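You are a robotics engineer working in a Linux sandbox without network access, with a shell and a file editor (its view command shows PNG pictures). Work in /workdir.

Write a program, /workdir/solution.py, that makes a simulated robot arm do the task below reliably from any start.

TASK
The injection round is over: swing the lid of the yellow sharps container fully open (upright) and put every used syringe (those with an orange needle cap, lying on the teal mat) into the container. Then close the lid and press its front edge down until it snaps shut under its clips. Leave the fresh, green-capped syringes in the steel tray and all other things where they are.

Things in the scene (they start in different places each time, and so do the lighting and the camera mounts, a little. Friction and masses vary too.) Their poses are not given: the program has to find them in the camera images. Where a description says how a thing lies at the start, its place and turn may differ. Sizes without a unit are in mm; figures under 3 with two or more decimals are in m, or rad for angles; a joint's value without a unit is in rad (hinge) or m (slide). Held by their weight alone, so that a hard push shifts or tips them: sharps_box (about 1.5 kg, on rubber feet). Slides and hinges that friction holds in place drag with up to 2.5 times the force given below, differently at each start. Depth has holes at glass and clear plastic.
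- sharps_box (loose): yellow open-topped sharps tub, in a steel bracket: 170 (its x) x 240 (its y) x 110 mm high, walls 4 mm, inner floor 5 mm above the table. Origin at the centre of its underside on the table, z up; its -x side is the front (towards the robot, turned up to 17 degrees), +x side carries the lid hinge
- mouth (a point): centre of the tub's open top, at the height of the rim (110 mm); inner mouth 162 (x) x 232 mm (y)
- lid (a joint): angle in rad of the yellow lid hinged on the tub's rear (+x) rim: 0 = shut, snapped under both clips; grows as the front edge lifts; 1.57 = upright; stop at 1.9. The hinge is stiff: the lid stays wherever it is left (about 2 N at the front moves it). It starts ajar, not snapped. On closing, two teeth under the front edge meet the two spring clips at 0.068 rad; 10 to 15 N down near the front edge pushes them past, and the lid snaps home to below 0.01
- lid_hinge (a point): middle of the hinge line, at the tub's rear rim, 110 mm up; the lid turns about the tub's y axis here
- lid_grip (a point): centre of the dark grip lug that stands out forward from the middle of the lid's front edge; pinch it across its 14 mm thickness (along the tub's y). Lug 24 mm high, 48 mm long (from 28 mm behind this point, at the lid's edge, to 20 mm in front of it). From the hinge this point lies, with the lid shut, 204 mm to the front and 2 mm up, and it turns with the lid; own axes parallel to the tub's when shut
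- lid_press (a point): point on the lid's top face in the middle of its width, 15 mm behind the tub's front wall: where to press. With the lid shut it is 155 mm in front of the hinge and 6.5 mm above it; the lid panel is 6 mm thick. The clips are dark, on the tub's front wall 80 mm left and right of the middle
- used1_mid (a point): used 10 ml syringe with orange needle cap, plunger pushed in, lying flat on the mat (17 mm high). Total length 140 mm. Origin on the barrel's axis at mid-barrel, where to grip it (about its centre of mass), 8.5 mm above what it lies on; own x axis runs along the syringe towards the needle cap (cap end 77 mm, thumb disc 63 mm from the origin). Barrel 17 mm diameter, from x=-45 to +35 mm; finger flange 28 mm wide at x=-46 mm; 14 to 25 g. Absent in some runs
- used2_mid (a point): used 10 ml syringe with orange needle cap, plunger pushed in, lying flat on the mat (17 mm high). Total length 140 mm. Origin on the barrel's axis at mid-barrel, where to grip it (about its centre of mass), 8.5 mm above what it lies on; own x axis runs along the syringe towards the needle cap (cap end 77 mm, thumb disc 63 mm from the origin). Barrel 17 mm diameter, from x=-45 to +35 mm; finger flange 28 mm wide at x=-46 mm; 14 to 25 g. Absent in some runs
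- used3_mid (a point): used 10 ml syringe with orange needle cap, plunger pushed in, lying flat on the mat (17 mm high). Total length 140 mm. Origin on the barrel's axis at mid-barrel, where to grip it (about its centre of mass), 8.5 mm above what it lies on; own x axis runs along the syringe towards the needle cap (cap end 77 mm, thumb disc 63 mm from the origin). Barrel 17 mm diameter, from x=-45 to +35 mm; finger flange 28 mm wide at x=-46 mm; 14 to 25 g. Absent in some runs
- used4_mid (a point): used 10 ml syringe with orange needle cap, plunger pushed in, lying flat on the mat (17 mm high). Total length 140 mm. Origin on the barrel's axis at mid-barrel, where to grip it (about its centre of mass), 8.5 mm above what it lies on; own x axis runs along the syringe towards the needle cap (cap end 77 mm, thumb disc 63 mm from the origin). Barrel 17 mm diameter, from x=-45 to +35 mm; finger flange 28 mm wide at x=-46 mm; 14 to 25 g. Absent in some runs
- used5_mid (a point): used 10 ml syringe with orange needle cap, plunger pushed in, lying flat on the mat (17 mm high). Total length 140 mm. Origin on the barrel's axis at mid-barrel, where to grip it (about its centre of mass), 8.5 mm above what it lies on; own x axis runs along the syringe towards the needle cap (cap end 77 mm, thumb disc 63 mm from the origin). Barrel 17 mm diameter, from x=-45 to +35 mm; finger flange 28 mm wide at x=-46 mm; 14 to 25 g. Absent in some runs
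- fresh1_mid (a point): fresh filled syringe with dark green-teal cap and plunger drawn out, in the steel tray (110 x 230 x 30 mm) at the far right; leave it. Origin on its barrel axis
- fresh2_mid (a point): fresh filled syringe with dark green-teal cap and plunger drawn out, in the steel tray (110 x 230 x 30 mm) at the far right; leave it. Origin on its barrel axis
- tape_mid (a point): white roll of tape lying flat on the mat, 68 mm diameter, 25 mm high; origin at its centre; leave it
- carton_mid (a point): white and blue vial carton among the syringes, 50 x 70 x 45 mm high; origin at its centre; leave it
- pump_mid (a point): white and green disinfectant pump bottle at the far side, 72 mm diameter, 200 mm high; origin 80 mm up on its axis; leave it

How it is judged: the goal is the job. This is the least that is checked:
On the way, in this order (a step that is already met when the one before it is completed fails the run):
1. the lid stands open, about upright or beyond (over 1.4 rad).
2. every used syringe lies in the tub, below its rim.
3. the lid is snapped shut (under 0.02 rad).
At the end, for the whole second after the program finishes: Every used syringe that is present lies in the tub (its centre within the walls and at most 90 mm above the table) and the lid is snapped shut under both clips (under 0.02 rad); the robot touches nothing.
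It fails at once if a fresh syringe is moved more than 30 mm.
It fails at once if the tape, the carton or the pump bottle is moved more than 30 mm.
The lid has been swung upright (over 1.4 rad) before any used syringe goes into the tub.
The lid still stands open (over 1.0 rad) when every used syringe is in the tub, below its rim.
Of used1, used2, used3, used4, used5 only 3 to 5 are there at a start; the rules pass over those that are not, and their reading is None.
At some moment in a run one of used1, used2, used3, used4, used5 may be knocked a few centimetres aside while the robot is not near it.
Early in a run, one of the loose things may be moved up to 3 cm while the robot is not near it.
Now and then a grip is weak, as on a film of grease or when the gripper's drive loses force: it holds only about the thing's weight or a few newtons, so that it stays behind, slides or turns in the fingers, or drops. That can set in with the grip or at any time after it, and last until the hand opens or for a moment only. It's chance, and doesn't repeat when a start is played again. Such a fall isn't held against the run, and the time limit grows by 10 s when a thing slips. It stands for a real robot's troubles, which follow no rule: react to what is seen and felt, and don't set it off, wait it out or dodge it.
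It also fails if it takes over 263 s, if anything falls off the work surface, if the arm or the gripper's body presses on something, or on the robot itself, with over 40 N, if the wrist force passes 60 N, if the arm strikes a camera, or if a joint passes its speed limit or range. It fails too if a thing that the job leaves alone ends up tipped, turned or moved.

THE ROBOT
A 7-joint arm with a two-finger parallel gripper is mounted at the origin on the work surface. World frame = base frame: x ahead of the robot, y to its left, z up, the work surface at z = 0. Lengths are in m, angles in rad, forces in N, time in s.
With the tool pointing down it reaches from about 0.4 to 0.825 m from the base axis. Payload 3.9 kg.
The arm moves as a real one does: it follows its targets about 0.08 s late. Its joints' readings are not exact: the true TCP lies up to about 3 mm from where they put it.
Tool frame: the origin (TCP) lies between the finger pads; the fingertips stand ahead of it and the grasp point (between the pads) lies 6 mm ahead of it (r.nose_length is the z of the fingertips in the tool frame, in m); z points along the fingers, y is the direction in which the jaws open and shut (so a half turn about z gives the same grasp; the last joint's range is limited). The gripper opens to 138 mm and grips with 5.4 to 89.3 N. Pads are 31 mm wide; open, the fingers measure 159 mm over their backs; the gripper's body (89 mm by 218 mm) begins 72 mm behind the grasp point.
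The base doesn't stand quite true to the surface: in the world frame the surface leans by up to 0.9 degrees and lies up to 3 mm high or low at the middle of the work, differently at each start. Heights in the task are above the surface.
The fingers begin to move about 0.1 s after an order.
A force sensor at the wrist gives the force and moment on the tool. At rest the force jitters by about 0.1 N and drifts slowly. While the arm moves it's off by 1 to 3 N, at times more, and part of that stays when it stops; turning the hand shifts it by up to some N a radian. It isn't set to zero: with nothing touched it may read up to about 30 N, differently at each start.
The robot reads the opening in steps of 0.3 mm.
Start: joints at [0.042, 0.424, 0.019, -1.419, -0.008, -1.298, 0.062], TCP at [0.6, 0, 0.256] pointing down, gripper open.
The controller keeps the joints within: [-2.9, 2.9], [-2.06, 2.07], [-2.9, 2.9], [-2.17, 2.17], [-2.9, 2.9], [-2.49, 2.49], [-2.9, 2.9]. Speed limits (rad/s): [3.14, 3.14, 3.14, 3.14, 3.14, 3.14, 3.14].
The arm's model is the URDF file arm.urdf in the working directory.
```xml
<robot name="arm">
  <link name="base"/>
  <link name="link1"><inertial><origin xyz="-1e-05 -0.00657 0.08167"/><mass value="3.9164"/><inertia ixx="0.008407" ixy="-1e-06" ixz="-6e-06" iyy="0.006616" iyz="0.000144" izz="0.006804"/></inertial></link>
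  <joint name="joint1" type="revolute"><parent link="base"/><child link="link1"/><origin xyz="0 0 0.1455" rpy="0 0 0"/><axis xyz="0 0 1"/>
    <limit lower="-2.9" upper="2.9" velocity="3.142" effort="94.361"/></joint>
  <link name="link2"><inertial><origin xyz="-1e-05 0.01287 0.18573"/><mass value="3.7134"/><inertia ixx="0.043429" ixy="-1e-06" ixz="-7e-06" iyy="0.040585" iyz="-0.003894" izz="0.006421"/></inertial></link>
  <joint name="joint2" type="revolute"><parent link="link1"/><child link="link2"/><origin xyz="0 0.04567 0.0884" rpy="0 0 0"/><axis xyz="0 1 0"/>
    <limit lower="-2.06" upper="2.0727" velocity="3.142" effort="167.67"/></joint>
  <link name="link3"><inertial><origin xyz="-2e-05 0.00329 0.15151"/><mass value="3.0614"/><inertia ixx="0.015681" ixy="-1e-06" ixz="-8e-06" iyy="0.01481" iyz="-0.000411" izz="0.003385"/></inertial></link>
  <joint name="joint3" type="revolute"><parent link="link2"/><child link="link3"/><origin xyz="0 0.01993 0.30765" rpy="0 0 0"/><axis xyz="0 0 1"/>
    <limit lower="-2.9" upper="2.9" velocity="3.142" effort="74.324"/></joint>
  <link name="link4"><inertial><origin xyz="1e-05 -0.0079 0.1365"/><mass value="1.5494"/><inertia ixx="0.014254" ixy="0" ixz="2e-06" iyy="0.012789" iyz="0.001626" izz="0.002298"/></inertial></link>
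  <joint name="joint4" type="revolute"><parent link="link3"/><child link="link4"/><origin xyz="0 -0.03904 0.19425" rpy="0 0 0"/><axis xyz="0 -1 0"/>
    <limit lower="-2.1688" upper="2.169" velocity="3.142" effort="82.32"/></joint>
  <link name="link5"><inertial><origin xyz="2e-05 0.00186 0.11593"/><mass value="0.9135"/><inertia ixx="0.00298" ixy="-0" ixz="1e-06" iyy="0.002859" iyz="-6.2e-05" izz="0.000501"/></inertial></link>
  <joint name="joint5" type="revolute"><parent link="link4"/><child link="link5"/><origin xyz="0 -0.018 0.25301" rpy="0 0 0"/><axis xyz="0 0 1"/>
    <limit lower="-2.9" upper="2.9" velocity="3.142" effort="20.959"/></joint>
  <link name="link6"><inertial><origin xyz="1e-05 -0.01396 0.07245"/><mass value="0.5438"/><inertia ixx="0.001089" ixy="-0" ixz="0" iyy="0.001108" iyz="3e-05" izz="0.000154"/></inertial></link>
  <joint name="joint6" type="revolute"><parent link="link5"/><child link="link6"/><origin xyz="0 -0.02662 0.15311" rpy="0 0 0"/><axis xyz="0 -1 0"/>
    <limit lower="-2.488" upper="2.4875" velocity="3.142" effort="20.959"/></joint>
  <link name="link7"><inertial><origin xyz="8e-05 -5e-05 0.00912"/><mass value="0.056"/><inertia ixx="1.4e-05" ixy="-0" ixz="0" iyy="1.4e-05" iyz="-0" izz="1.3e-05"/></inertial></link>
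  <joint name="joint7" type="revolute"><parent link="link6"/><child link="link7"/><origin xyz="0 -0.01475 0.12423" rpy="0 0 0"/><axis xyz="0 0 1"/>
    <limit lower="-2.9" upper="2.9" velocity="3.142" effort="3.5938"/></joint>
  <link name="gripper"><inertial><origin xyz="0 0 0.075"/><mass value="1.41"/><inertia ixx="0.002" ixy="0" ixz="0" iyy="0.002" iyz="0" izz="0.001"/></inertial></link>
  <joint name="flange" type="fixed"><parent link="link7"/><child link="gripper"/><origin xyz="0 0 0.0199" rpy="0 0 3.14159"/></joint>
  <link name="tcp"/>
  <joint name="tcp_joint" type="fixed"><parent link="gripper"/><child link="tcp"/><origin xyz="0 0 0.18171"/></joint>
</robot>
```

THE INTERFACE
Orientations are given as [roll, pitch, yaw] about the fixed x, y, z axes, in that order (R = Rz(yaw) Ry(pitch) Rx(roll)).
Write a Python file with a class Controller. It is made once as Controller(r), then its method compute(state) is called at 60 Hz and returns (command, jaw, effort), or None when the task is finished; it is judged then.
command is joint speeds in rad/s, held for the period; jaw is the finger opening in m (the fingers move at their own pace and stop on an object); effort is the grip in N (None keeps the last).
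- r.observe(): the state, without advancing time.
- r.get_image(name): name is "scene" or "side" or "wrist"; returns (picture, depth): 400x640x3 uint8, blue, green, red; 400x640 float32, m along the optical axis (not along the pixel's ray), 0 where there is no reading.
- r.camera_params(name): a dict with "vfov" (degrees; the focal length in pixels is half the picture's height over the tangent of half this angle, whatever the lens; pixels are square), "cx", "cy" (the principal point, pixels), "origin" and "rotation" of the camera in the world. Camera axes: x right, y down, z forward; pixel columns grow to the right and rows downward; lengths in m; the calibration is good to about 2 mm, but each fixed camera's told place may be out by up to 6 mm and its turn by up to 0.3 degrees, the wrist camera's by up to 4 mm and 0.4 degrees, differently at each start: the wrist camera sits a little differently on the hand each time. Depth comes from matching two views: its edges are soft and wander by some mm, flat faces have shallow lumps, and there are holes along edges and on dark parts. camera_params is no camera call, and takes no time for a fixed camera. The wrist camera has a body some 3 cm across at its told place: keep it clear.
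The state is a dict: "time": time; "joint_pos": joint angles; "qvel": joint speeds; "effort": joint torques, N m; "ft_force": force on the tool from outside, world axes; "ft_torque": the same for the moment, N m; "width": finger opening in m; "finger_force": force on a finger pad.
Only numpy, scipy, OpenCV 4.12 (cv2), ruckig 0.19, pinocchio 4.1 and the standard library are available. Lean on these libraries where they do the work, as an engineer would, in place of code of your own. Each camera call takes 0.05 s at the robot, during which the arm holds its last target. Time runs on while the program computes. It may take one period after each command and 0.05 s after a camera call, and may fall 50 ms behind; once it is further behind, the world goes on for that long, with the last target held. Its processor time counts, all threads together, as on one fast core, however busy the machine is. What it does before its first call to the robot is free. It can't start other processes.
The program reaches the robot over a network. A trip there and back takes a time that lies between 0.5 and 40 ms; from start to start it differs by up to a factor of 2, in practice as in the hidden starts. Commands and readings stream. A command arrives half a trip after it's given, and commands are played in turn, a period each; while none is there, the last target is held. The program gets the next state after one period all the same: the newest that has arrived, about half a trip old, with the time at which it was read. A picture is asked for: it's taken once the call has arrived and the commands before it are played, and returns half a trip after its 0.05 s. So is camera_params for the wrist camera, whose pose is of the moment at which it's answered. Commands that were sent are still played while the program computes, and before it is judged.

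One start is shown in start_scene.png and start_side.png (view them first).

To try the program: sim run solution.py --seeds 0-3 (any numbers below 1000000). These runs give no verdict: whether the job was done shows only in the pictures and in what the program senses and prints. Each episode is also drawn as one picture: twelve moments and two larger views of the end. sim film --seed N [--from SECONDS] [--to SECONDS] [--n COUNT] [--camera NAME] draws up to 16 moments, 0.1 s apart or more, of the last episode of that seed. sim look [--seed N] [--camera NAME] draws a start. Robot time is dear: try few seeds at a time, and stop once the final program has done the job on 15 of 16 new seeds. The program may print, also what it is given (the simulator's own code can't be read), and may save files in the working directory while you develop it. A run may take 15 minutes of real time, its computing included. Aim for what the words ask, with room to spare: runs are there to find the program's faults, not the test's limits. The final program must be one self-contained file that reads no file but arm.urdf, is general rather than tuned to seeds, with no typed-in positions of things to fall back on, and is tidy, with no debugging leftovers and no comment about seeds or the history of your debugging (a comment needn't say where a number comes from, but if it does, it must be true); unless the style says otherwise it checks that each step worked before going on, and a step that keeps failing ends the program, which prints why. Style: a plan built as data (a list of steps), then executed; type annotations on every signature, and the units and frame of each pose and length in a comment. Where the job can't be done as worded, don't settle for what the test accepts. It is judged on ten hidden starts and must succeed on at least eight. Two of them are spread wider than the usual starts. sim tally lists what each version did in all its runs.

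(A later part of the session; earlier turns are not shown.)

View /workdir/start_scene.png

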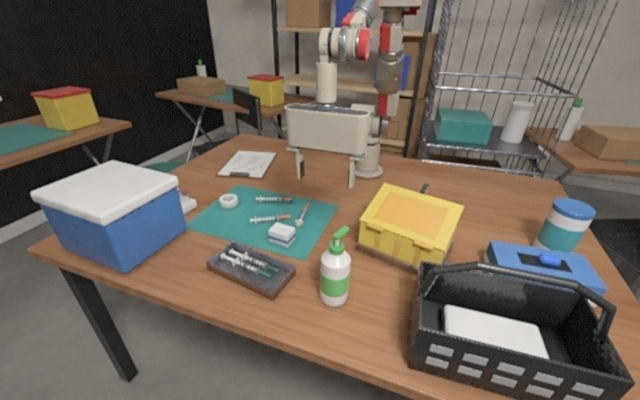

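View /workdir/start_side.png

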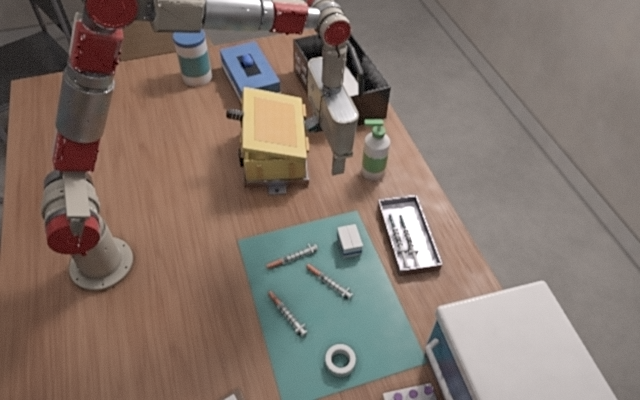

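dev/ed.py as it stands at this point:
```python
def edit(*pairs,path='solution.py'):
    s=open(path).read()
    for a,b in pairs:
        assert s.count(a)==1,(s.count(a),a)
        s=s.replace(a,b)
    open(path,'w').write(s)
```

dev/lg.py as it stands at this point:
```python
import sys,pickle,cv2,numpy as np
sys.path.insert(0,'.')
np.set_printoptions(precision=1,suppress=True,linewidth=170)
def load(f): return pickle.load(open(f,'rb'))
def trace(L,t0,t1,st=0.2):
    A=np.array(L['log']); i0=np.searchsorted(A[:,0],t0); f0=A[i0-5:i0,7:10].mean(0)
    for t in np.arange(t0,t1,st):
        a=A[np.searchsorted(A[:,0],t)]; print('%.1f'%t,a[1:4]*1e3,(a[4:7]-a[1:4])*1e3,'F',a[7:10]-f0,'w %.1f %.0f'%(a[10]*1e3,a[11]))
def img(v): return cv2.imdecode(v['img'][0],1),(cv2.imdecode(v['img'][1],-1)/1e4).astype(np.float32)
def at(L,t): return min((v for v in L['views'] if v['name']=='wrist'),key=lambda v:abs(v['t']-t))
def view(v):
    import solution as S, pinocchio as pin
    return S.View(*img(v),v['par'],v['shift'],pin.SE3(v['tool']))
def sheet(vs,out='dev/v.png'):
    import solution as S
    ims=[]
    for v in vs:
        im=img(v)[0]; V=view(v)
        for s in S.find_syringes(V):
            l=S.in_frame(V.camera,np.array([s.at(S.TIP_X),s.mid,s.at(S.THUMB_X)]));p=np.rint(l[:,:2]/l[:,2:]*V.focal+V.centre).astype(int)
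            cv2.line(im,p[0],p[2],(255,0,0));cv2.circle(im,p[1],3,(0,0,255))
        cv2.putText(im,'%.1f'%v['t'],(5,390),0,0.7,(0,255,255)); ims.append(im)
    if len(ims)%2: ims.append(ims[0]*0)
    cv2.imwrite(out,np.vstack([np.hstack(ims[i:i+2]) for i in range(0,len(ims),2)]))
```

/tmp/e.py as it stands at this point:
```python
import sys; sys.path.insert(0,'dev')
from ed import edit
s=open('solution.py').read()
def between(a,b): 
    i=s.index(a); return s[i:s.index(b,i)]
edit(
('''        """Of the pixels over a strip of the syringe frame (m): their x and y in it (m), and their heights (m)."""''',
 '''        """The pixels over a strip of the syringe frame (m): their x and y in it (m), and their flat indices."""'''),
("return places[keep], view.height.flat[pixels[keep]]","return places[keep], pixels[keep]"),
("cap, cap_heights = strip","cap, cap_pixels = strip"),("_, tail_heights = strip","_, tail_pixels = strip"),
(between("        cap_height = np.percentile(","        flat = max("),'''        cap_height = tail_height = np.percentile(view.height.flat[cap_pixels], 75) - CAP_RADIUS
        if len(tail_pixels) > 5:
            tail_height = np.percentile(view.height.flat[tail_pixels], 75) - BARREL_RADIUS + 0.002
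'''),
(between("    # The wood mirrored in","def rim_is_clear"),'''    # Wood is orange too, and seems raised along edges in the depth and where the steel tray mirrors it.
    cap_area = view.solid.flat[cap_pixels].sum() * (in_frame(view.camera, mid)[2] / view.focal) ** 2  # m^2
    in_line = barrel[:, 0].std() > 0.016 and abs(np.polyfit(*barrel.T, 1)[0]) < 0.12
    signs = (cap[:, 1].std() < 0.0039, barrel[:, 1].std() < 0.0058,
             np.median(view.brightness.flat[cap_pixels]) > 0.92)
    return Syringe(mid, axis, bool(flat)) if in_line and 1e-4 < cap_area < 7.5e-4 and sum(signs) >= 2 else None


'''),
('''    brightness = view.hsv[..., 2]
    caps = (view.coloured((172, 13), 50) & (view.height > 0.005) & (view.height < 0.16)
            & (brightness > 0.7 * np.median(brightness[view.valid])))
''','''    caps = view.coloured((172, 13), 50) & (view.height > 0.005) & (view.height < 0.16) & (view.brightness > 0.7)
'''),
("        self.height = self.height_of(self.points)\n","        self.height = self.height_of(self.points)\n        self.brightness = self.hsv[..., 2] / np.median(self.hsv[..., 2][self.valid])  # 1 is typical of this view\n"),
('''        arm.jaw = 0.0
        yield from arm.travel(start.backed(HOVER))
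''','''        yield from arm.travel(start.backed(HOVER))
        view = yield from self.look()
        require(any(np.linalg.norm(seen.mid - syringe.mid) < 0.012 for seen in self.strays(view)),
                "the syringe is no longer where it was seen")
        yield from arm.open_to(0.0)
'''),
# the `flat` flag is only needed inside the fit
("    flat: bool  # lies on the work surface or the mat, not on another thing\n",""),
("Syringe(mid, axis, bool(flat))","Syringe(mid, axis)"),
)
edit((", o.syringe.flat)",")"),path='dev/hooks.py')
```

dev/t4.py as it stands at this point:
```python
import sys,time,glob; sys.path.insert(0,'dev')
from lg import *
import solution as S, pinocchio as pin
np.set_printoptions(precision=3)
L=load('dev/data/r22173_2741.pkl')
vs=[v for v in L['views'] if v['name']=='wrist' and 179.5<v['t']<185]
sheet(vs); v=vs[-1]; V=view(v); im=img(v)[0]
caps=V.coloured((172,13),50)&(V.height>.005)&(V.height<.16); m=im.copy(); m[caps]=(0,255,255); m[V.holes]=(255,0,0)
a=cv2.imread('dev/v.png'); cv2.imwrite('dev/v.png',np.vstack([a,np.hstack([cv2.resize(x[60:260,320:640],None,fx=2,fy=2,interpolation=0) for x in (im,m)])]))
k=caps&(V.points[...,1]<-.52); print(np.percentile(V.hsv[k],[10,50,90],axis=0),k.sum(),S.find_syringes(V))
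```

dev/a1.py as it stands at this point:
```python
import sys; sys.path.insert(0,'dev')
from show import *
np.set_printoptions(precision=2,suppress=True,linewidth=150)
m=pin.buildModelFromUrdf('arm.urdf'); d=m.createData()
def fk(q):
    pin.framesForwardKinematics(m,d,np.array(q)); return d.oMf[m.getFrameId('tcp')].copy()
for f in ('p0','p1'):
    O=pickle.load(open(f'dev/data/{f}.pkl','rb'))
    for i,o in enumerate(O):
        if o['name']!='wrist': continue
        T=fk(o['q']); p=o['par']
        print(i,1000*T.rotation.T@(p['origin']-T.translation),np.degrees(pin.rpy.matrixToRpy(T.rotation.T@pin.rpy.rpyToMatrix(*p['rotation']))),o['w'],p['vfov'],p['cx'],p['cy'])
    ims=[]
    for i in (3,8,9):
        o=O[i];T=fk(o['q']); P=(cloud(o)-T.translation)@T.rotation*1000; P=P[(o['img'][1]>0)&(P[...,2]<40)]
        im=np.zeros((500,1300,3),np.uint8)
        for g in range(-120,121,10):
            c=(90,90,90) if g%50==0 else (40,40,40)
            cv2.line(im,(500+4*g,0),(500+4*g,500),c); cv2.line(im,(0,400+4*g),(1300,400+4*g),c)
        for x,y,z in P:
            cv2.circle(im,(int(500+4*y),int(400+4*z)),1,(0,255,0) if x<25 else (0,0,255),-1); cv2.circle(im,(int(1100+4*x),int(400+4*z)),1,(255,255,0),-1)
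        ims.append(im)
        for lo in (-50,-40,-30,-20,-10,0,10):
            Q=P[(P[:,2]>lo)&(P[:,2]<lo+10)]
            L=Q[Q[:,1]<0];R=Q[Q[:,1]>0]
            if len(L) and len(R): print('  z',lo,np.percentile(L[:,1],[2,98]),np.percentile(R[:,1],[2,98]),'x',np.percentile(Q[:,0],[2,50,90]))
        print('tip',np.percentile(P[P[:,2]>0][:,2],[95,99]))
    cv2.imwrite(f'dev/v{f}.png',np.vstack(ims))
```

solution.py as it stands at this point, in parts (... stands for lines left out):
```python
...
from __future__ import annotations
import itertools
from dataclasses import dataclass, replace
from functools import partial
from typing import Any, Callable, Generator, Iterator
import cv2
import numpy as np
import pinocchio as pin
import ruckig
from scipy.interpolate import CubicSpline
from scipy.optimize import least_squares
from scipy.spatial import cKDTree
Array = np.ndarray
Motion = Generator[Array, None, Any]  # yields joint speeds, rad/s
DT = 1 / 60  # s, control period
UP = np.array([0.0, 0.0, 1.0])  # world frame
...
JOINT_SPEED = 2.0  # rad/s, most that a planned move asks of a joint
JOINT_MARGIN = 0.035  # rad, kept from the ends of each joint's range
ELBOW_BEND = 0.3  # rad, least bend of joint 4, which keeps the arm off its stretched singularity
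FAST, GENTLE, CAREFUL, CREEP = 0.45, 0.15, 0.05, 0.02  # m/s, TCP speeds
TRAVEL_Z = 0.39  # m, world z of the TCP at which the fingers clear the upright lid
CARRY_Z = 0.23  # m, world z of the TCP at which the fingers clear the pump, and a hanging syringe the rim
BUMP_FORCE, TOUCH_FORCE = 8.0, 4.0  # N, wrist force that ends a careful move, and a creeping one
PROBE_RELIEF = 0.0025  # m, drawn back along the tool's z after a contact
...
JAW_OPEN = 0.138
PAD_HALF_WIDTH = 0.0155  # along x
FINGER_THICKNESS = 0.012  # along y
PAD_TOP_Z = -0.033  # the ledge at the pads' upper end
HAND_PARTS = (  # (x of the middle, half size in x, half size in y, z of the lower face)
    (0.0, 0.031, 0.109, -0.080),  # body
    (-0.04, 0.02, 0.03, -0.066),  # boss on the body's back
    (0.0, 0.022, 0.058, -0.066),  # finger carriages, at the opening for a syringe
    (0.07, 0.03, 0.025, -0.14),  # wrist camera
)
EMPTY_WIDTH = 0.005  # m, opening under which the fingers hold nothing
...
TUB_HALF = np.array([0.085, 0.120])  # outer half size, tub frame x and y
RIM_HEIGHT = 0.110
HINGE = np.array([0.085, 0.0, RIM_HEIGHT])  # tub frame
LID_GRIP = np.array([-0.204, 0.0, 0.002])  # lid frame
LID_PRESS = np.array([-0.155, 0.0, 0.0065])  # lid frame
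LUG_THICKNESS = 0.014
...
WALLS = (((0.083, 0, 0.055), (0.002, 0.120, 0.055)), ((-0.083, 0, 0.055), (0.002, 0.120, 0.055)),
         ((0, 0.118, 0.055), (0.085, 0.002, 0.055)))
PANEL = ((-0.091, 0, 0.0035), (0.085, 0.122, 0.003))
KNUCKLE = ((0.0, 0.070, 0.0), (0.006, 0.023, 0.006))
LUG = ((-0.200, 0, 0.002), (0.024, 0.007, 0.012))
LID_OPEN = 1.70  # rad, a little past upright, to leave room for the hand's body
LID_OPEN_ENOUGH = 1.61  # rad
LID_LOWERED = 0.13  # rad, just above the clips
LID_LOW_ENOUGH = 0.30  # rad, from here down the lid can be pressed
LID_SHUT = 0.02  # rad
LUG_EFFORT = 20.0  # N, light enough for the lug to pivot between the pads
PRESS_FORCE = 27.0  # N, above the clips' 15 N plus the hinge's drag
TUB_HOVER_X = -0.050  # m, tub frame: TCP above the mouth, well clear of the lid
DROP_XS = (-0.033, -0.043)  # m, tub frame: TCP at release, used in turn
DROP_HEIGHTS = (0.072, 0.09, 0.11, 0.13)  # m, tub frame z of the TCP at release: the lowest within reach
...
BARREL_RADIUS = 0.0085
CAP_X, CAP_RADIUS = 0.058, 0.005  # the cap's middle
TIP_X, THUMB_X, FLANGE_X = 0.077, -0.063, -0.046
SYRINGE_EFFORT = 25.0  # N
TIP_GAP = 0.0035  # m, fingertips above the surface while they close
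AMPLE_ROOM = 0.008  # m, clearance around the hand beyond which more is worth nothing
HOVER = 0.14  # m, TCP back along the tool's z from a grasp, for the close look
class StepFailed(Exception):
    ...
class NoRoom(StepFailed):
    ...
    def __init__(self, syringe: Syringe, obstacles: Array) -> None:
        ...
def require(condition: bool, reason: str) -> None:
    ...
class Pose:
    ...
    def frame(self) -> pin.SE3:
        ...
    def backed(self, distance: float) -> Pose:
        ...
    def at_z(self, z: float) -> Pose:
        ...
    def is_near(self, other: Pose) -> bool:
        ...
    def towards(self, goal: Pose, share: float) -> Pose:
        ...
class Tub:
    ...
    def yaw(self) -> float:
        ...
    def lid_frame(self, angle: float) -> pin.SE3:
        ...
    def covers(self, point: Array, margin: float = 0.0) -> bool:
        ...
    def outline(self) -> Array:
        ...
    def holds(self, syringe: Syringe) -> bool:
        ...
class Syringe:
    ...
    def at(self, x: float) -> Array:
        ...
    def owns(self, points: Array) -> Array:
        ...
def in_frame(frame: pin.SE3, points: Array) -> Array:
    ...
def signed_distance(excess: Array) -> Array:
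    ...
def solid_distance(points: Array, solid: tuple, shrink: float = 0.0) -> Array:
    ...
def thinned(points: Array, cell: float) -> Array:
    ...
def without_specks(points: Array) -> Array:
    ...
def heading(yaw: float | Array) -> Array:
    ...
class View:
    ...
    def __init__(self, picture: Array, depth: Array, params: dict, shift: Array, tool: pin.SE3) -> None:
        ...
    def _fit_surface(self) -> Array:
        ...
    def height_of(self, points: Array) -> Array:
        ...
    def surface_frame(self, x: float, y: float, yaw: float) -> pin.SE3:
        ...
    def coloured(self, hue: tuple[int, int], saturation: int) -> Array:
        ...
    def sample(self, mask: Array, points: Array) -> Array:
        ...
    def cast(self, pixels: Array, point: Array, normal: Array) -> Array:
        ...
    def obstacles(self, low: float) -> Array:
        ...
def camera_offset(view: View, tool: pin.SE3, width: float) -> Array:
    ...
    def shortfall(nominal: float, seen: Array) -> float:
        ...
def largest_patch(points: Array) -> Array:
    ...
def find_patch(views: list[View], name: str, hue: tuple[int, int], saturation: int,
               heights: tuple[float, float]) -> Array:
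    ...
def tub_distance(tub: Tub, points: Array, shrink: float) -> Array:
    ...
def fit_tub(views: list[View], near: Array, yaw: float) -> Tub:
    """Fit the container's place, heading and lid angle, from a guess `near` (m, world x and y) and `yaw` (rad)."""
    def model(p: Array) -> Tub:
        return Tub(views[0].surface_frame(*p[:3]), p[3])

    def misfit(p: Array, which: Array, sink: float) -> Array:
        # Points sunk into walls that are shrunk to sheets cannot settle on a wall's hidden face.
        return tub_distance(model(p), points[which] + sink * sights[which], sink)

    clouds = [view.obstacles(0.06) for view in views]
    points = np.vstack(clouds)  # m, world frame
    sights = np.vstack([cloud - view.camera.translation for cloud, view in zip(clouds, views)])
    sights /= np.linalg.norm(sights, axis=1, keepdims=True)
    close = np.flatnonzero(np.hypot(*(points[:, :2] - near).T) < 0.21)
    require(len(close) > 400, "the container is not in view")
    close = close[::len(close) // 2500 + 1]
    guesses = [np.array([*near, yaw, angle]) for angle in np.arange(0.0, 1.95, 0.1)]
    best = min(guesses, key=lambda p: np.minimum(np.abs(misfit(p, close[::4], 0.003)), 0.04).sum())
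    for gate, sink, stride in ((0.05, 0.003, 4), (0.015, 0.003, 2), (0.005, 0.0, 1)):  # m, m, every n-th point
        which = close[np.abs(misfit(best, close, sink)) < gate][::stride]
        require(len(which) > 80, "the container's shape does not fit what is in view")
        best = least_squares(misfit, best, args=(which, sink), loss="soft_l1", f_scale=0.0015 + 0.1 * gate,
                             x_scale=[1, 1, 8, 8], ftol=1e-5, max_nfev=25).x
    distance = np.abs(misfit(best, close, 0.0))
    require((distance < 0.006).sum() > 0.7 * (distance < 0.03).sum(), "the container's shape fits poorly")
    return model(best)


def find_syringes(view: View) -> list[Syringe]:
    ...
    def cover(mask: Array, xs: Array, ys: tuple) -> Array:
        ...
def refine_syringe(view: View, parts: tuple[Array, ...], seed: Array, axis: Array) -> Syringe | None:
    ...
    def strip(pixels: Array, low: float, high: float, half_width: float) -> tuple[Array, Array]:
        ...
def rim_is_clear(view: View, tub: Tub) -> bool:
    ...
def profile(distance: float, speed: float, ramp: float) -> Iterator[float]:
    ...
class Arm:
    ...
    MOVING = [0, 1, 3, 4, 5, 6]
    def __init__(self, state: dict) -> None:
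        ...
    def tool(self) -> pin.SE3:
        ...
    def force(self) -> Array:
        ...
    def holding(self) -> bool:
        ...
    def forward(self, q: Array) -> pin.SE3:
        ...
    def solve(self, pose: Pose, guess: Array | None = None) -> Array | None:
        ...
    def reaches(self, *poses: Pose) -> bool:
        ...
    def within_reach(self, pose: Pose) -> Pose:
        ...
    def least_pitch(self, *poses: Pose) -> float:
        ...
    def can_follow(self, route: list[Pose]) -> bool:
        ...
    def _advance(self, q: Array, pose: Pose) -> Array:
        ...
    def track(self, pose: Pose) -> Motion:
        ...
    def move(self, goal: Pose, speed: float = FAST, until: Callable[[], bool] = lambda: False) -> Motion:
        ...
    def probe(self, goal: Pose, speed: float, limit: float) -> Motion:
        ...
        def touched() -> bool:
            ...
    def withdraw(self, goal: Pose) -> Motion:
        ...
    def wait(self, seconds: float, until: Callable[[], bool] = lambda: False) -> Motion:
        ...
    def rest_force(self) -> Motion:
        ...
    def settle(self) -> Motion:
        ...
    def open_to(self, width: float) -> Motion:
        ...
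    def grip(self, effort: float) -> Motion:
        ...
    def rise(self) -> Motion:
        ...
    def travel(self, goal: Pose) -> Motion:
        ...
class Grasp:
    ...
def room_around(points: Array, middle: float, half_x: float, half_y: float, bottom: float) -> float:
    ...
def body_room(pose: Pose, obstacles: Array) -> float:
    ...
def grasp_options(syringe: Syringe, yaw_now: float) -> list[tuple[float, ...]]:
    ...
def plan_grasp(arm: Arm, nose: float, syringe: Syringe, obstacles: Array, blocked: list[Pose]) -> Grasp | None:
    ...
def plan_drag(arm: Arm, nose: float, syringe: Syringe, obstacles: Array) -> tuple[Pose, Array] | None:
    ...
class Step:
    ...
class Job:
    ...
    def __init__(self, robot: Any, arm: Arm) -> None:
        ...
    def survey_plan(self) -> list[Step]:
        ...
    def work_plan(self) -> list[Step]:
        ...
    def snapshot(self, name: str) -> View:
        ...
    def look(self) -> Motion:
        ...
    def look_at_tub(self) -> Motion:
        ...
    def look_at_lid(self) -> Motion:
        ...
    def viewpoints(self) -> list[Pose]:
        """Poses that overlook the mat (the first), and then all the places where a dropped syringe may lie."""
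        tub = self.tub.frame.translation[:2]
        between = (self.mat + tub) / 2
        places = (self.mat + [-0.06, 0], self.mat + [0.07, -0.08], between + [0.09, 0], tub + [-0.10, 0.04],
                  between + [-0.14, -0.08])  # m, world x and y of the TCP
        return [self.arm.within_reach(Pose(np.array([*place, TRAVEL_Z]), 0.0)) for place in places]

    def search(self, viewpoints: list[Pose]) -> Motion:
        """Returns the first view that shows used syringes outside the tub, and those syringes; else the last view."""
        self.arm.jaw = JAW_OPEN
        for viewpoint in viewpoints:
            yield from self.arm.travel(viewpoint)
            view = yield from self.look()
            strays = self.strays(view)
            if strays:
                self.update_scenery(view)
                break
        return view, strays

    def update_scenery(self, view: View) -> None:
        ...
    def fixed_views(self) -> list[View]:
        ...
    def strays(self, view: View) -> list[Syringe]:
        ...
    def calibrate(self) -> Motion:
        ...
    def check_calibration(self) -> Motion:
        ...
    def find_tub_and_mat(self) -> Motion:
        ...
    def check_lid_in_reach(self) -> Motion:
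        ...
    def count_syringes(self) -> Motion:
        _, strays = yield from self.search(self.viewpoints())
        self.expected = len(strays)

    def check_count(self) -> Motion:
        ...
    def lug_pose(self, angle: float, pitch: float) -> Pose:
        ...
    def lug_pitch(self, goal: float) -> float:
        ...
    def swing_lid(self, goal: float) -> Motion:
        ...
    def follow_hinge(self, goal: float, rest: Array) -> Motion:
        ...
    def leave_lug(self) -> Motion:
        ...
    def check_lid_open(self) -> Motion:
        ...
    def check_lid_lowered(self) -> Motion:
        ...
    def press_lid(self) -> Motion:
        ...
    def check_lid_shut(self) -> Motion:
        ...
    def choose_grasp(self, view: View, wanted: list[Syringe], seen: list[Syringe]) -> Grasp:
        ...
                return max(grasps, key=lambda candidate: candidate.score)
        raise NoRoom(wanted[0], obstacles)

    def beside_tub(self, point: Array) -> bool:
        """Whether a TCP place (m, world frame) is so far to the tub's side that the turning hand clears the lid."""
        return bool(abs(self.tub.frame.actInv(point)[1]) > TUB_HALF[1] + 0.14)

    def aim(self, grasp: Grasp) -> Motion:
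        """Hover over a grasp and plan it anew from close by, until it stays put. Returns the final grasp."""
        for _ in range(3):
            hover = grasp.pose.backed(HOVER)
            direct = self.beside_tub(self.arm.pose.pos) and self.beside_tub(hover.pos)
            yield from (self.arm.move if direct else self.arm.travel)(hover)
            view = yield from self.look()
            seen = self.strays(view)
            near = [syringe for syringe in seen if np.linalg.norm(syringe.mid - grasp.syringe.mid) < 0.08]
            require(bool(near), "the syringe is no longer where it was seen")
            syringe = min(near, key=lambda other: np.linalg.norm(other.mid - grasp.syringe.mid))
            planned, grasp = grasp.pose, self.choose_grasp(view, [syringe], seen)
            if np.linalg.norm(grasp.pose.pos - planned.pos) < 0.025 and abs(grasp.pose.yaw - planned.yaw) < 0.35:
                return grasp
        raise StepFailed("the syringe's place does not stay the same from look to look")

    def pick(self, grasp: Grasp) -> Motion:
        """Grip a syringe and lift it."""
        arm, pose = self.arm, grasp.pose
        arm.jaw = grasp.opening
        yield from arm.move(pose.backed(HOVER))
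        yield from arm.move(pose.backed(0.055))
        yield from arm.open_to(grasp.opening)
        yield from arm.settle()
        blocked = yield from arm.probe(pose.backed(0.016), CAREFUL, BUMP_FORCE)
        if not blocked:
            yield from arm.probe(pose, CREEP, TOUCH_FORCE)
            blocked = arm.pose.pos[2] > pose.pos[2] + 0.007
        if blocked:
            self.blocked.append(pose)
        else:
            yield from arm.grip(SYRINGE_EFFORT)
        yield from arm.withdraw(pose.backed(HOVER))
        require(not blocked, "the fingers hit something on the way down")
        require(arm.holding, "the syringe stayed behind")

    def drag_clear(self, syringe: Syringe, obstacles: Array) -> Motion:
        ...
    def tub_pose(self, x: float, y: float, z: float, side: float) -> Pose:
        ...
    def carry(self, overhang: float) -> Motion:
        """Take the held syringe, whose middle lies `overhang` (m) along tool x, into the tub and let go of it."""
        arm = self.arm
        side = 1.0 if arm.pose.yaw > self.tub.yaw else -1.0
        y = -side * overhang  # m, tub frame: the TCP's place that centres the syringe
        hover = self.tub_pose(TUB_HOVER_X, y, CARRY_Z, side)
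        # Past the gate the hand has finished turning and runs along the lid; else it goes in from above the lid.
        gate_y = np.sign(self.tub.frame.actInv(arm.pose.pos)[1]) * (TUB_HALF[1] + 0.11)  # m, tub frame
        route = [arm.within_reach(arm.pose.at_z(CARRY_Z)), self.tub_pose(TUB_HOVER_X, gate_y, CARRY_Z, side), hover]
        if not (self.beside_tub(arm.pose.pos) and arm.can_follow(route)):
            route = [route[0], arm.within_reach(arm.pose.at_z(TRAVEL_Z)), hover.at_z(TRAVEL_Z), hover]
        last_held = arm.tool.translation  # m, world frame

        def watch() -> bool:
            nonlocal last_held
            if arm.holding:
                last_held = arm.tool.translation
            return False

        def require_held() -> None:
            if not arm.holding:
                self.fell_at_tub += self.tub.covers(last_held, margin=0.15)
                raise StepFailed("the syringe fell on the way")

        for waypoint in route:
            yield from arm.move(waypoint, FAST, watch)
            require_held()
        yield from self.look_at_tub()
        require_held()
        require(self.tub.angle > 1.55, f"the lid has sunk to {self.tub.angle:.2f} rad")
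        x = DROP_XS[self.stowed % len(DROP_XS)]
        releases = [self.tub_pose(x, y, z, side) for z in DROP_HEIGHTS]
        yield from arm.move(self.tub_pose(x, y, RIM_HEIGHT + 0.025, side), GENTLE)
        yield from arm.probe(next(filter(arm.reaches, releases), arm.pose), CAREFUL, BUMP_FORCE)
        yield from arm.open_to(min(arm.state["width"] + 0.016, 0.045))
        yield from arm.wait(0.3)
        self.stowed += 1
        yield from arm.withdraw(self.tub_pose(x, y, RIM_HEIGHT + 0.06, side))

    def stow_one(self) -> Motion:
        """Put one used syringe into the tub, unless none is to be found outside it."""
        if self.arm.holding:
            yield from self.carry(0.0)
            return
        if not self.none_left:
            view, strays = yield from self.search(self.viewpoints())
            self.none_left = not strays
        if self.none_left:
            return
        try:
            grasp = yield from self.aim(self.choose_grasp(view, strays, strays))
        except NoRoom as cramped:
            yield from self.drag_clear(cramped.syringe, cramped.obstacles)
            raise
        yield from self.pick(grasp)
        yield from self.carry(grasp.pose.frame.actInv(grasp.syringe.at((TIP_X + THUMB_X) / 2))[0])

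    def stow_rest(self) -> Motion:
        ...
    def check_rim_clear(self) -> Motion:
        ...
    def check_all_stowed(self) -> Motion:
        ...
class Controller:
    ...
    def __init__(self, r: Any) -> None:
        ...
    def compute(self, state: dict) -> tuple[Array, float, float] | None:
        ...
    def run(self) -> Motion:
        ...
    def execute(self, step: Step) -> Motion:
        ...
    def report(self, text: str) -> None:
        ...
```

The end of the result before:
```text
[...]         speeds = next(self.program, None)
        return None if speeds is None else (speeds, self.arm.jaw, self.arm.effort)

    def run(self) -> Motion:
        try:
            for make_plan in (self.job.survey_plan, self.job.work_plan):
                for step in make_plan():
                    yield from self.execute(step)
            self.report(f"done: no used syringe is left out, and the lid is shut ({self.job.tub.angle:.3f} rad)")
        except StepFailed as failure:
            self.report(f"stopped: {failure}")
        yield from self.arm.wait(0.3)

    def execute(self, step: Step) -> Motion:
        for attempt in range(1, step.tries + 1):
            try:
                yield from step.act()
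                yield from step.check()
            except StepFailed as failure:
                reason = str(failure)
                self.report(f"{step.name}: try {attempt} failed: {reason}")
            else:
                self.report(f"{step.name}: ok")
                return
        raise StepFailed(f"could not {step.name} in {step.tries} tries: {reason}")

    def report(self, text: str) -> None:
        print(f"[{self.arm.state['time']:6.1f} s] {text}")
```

```bash
cd /workdir; cat > /tmp/e.py <<'E'
import sys; sys.path.insert(0,'dev')
from ed import edit
edit(
('''    def aim(self, grasp: Grasp) -> Motion:
        """Hover over a grasp and plan it anew from close by, until it stays put. Returns the final grasp."""
        for _ in range(3):
            hover = grasp.pose.backed(HOVER)
            direct = self.beside_tub(self.arm.pose.pos) and self.beside_tub(hover.pos)
            yield from (self.arm.move if direct else self.arm.travel)(hover)
''','''    def hover_over(self, pose: Pose) -> Motion:
        hover = pose.backed(HOVER)
        if self.beside_tub(self.arm.pose.pos) and self.beside_tub(hover.pos) and self.arm.can_follow([hover]):
            yield from self.arm.move(hover)
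        else:
            yield from self.arm.travel(hover)

    def aim(self, grasp: Grasp) -> Motion:
        """Plan a grasp anew from close by, and once more if that changed it much. Returns the final grasp."""
        for _ in range(2):
            yield from self.hover_over(grasp.pose)
'''),
('''< 0.35:
                return grasp
        raise StepFailed("the syringe's place does not stay the same from look to look")
''','''< 0.2:
                break
        return grasp
'''),
("        yield from arm.move(pose.backed(HOVER))\n        yield from arm.move(pose.backed(0.055))","        yield from self.hover_over(pose)\n        yield from arm.move(pose.backed(0.055))"),
("        yield from arm.travel(start.backed(HOVER))\n","        yield from self.hover_over(start)\n"),
('''    def search(self, viewpoints: list[Pose]) -> Motion:''','''    def search(self) -> Motion:'''),
("        for viewpoint in viewpoints:","        for viewpoint in self.viewpoints():"),
("_, strays = yield from self.search(self.viewpoints())","_, strays = yield from self.search()"),
("view, strays = yield from self.search(self.viewpoints())","view, strays = yield from self.search()"),
("        yield from arm.probe(next(filter(arm.reaches, releases), arm.pose), CAREFUL, BUMP_FORCE)","        yield from arm.probe(next(filter(arm.reaches, releases), releases[-1]), CAREFUL, BUMP_FORCE)"),
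)
E
python /tmp/e.py; cat > dev/t7.py <<'E'
import sys; sys.path.insert(0,'dev')
from lg import *
import solution as S, pinocchio as pin
print(S.without_specks(np.empty((0,3))).shape)
for f,ts in (('r22114_1135',(27.7,65.1)),('r22173_2741',(26.1,76.2)),('r22131_919',(9.5,67.3))):
  L=load(f'dev/data/{f}.pkl')
  for t in ts:
    v=at(L,t);V=view(v);T=S.Tub(pin.SE3(v['tub'][0]),0);t0=S.fit_tub([V],T.frame.translation[:2],T.yaw);r=[]
    for k in range(8):
        try:
            x=S.fit_tub([V],t0.frame.translation[:2]+.035*S.heading(np.float64(k*np.pi/4))[:2],t0.yaw+.12*(k%3-1)); r.append('%.0f/%.2f'%(1e3*np.linalg.norm(x.frame.translation-t0.frame.translation),x.angle-t0.angle))
        except S.StepFailed as e: r.append('F')
    print(f,t,r)
E
OMP_NUM_THREADS=1 python dev/t7.py
```

```text
(0, 3)
r22114_1135 27.7 ['0/-0.00', '0/-0.00', '0/-0.00', '0/0.00', '0/-0.00', '0/-0.00', '0/-0.00', '0/-0.00']
r22114_1135 65.1 ['0/-0.00', '0/0.00', '0/-0.00', '0/-0.00', '0/0.00', '0/0.00', '0/0.00', '0/-0.00']
r22173_2741 26.1 ['0/-0.00', '0/0.00', '0/-0.00', '0/0.00', '0/-0.00', '0/-0.00', '0/0.00', '0/-0.00']
r22173_2741 76.2 ['0/0.00', '0/-0.00', '0/0.00', '0/0.00', '0/0.00', '0/-0.00', '0/-0.00', '0/0.00']
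r22131_919 9.5 ['0/-0.00', '1/-0.00', '1/-0.00', '0/-0.00', '0/-0.00', '0/0.00', '0/-0.00', '0/0.00']
r22131_919 67.3 ['0/-0.00', '14/0.00', '20/0.00', '0/0.00', '0/-0.00', '0/-0.00', '0/0.00', '0/0.00']
```

```bash
cd /workdir; cat > /tmp/e.py <<'E'
import sys; sys.path.insert(0,'dev')
from ed import edit
edit(("    for gate, sink, stride in ((0.05, 0.003, 4), (0.015, 0.003, 2), (0.005, 0.0, 1)):  # m, m, every n-th point\n",
"    stages = ((0.06, 0.003, 4), (0.035, 0.003, 4), (0.015, 0.003, 2), (0.005, 0.0, 1))  # m, m, every n-th point\n    for gate, sink, stride in stages:\n"))
E
python /tmp/e.py; sed -i "s/r.append('%.0f\/%.2f'%(1e3\*np.linalg.norm(x.frame.translation-t0.frame.translation),x.angle-t0.angle))/r.append('%.0f,%.0f'%tuple(1e3*t0.frame.actInv(x.frame.translation)[:2]))/; s/(9.5,67.3))/(9.5,67.3,91.7,132.9))/;s/(26.1,76.2)/(26.1,76.2,114.6,170.8)/" dev/t7.py; OMP_NUM_THREADS=1 python dev/t7.py
```

```text
(0, 3)
r22114_1135 27.7 ['0,-0', '0,-0', '-0,0', '0,0', '-0,0', '-0,0', '0,-0', '0,-0']
r22114_1135 65.1 ['0,0', '0,0', '0,0', '0,0', '0,0', '0,0', '0,0', '0,0']
r22173_2741 26.1 ['0,0', '-0,-0', '-0,-0', '0,0', '-0,0', '0,-0', '0,0', '0,0']
r22173_2741 76.2 ['-0,0', '-0,0', '-0,0', '-0,0', '-0,0', '-0,0', '-0,0', '-0,0']
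r22173_2741 114.6 ['0,-0', '0,-0', '0,-0', '0,0', '0,-0', '0,-0', '0,-0', '0,0']
r22173_2741 170.8 ['0,-0', '0,-0', '-0,-0', '0,-0', '-0,-0', '0,-0', '-0,-0', '0,-0']
r22131_919 9.5 ['0,0', '0,2', '-0,2', '0,0', '0,0', '-0,-0', '0,-0', '-0,-0']
r22131_919 67.3 ['-0,0', '0,0', '-0,0', '-0,0', '0,-0', '0,-0', '-0,-0', '-0,0']
r22131_919 91.7 ['-0,0', '0,-0', '-0,-0', '-0,-0', '-0,-0', '-0,0', '0,0', '-0,0']
r22131_919 132.9 ['0,-0', '-0,0', '-0,0', '-0,0', '-0,0', '-0,0', '-0,0', '0,0']
```

```bash
cd /workdir; md5sum solution.py; time sim run solution.py --seeds 100-107 | grep -v ': ok$'
```

```text
a69df19cbebafefaf44759744bc7d69d  solution.py
seed 100: ran (152.4 s, 3.38 s of it while the program computed)
  peaks (forces smoothed over 0.04 s; joint_speed as a share of its limit): {'wrist_N': 26.92, 'joint_speed': 0.63}
  printed:
    [ 150.6 s] done: no used syringe is left out, and the lid is shut (0.007 rad)
seed 101: ran (181.06 s, 4.67 s of it while the program computed)
  peaks (forces smoothed over 0.04 s; joint_speed as a share of its limit): {'wrist_N': 26.3, 'joint_speed': 0.65}
  printed:
    [ 179.3 s] done: no used syringe is left out, and the lid is shut (0.002 rad)
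seed 102: ran (125.78 s, 3.07 s of it while the program computed)
  peaks (forces smoothed over 0.04 s; joint_speed as a share of its limit): {'wrist_N': 26.15, 'joint_speed': 0.65}
  printed:
    [ 124.0 s] done: no used syringe is left out, and the lid is shut (0.005 rad)
seed 103: ran (188.7 s, 5.98 s of it while the program computed)
  peaks (forces smoothed over 0.04 s; joint_speed as a share of its limit): {'wrist_N': 26.44, 'joint_speed': 0.65}
  printed:
    [  78.2 s] stow syringe 3 of 5: try 1 failed: the syringe stayed behind
    [ 186.9 s] done: no used syringe is left out, and the lid is shut (0.003 rad)
seed 104: ran (142.58 s, 3.52 s of it while the program computed)
  peaks (forces smoothed over 0.04 s; joint_speed as a share of its limit): {'wrist_N': 26.5, 'joint_speed': 0.63}
  printed:
    [  54.9 s] stow syringe 2 of 3: try 1 failed: the syringe stayed behind
    [ 140.8 s] done: no used syringe is left out, and the lid is shut (0.000 rad)
seed 105: ran (127.33 s, 3.23 s of it while the program computed)
  peaks (forces smoothed over 0.04 s; joint_speed as a share of its limit): {'wrist_N': 26.36, 'joint_speed': 0.65}
  printed:
    [ 125.5 s] done: no used syringe is left out, and the lid is shut (-0.005 rad)
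seed 106: ran (179.36 s, 9.34 s of it while the program computed)
  peaks (forces smoothed over 0.04 s; joint_speed as a share of its limit): {'wrist_N': 25.55, 'joint_speed': 0.65}
  printed:
    [ 177.6 s] done: no used syringe is left out, and the lid is shut (0.001 rad)
seed 107: ran (176.22 s, 4.96 s of it while the program computed)
  peaks (forces smoothed over 0.04 s; joint_speed as a share of its limit): {'wrist_N': 26.52, 'joint_speed': 0.65}
  printed:
    [ 174.5 s] done: no used syringe is left out, and the lid is shut (0.001 rad)
seed 100 drawn, picture: /workdir/pics/film_27_100.png
seed 101 drawn, picture: /workdir/pics/film_27_101.png
seed 102 drawn, picture: /workdir/pics/film_27_102.png
seed 103 drawn, picture: /workdir/pics/film_27_103.png
seed 104 drawn, picture: /workdir/pics/film_27_104.png
seed 105 drawn, picture: /workdir/pics/film_27_105.png
seed 106 drawn, picture: /workdir/pics/film_27_106.png
seed 107 drawn, picture: /workdir/pics/film_27_107.png
8 run

real	7m21.123s
user	0m0.036s
sys	0m0.000s
```

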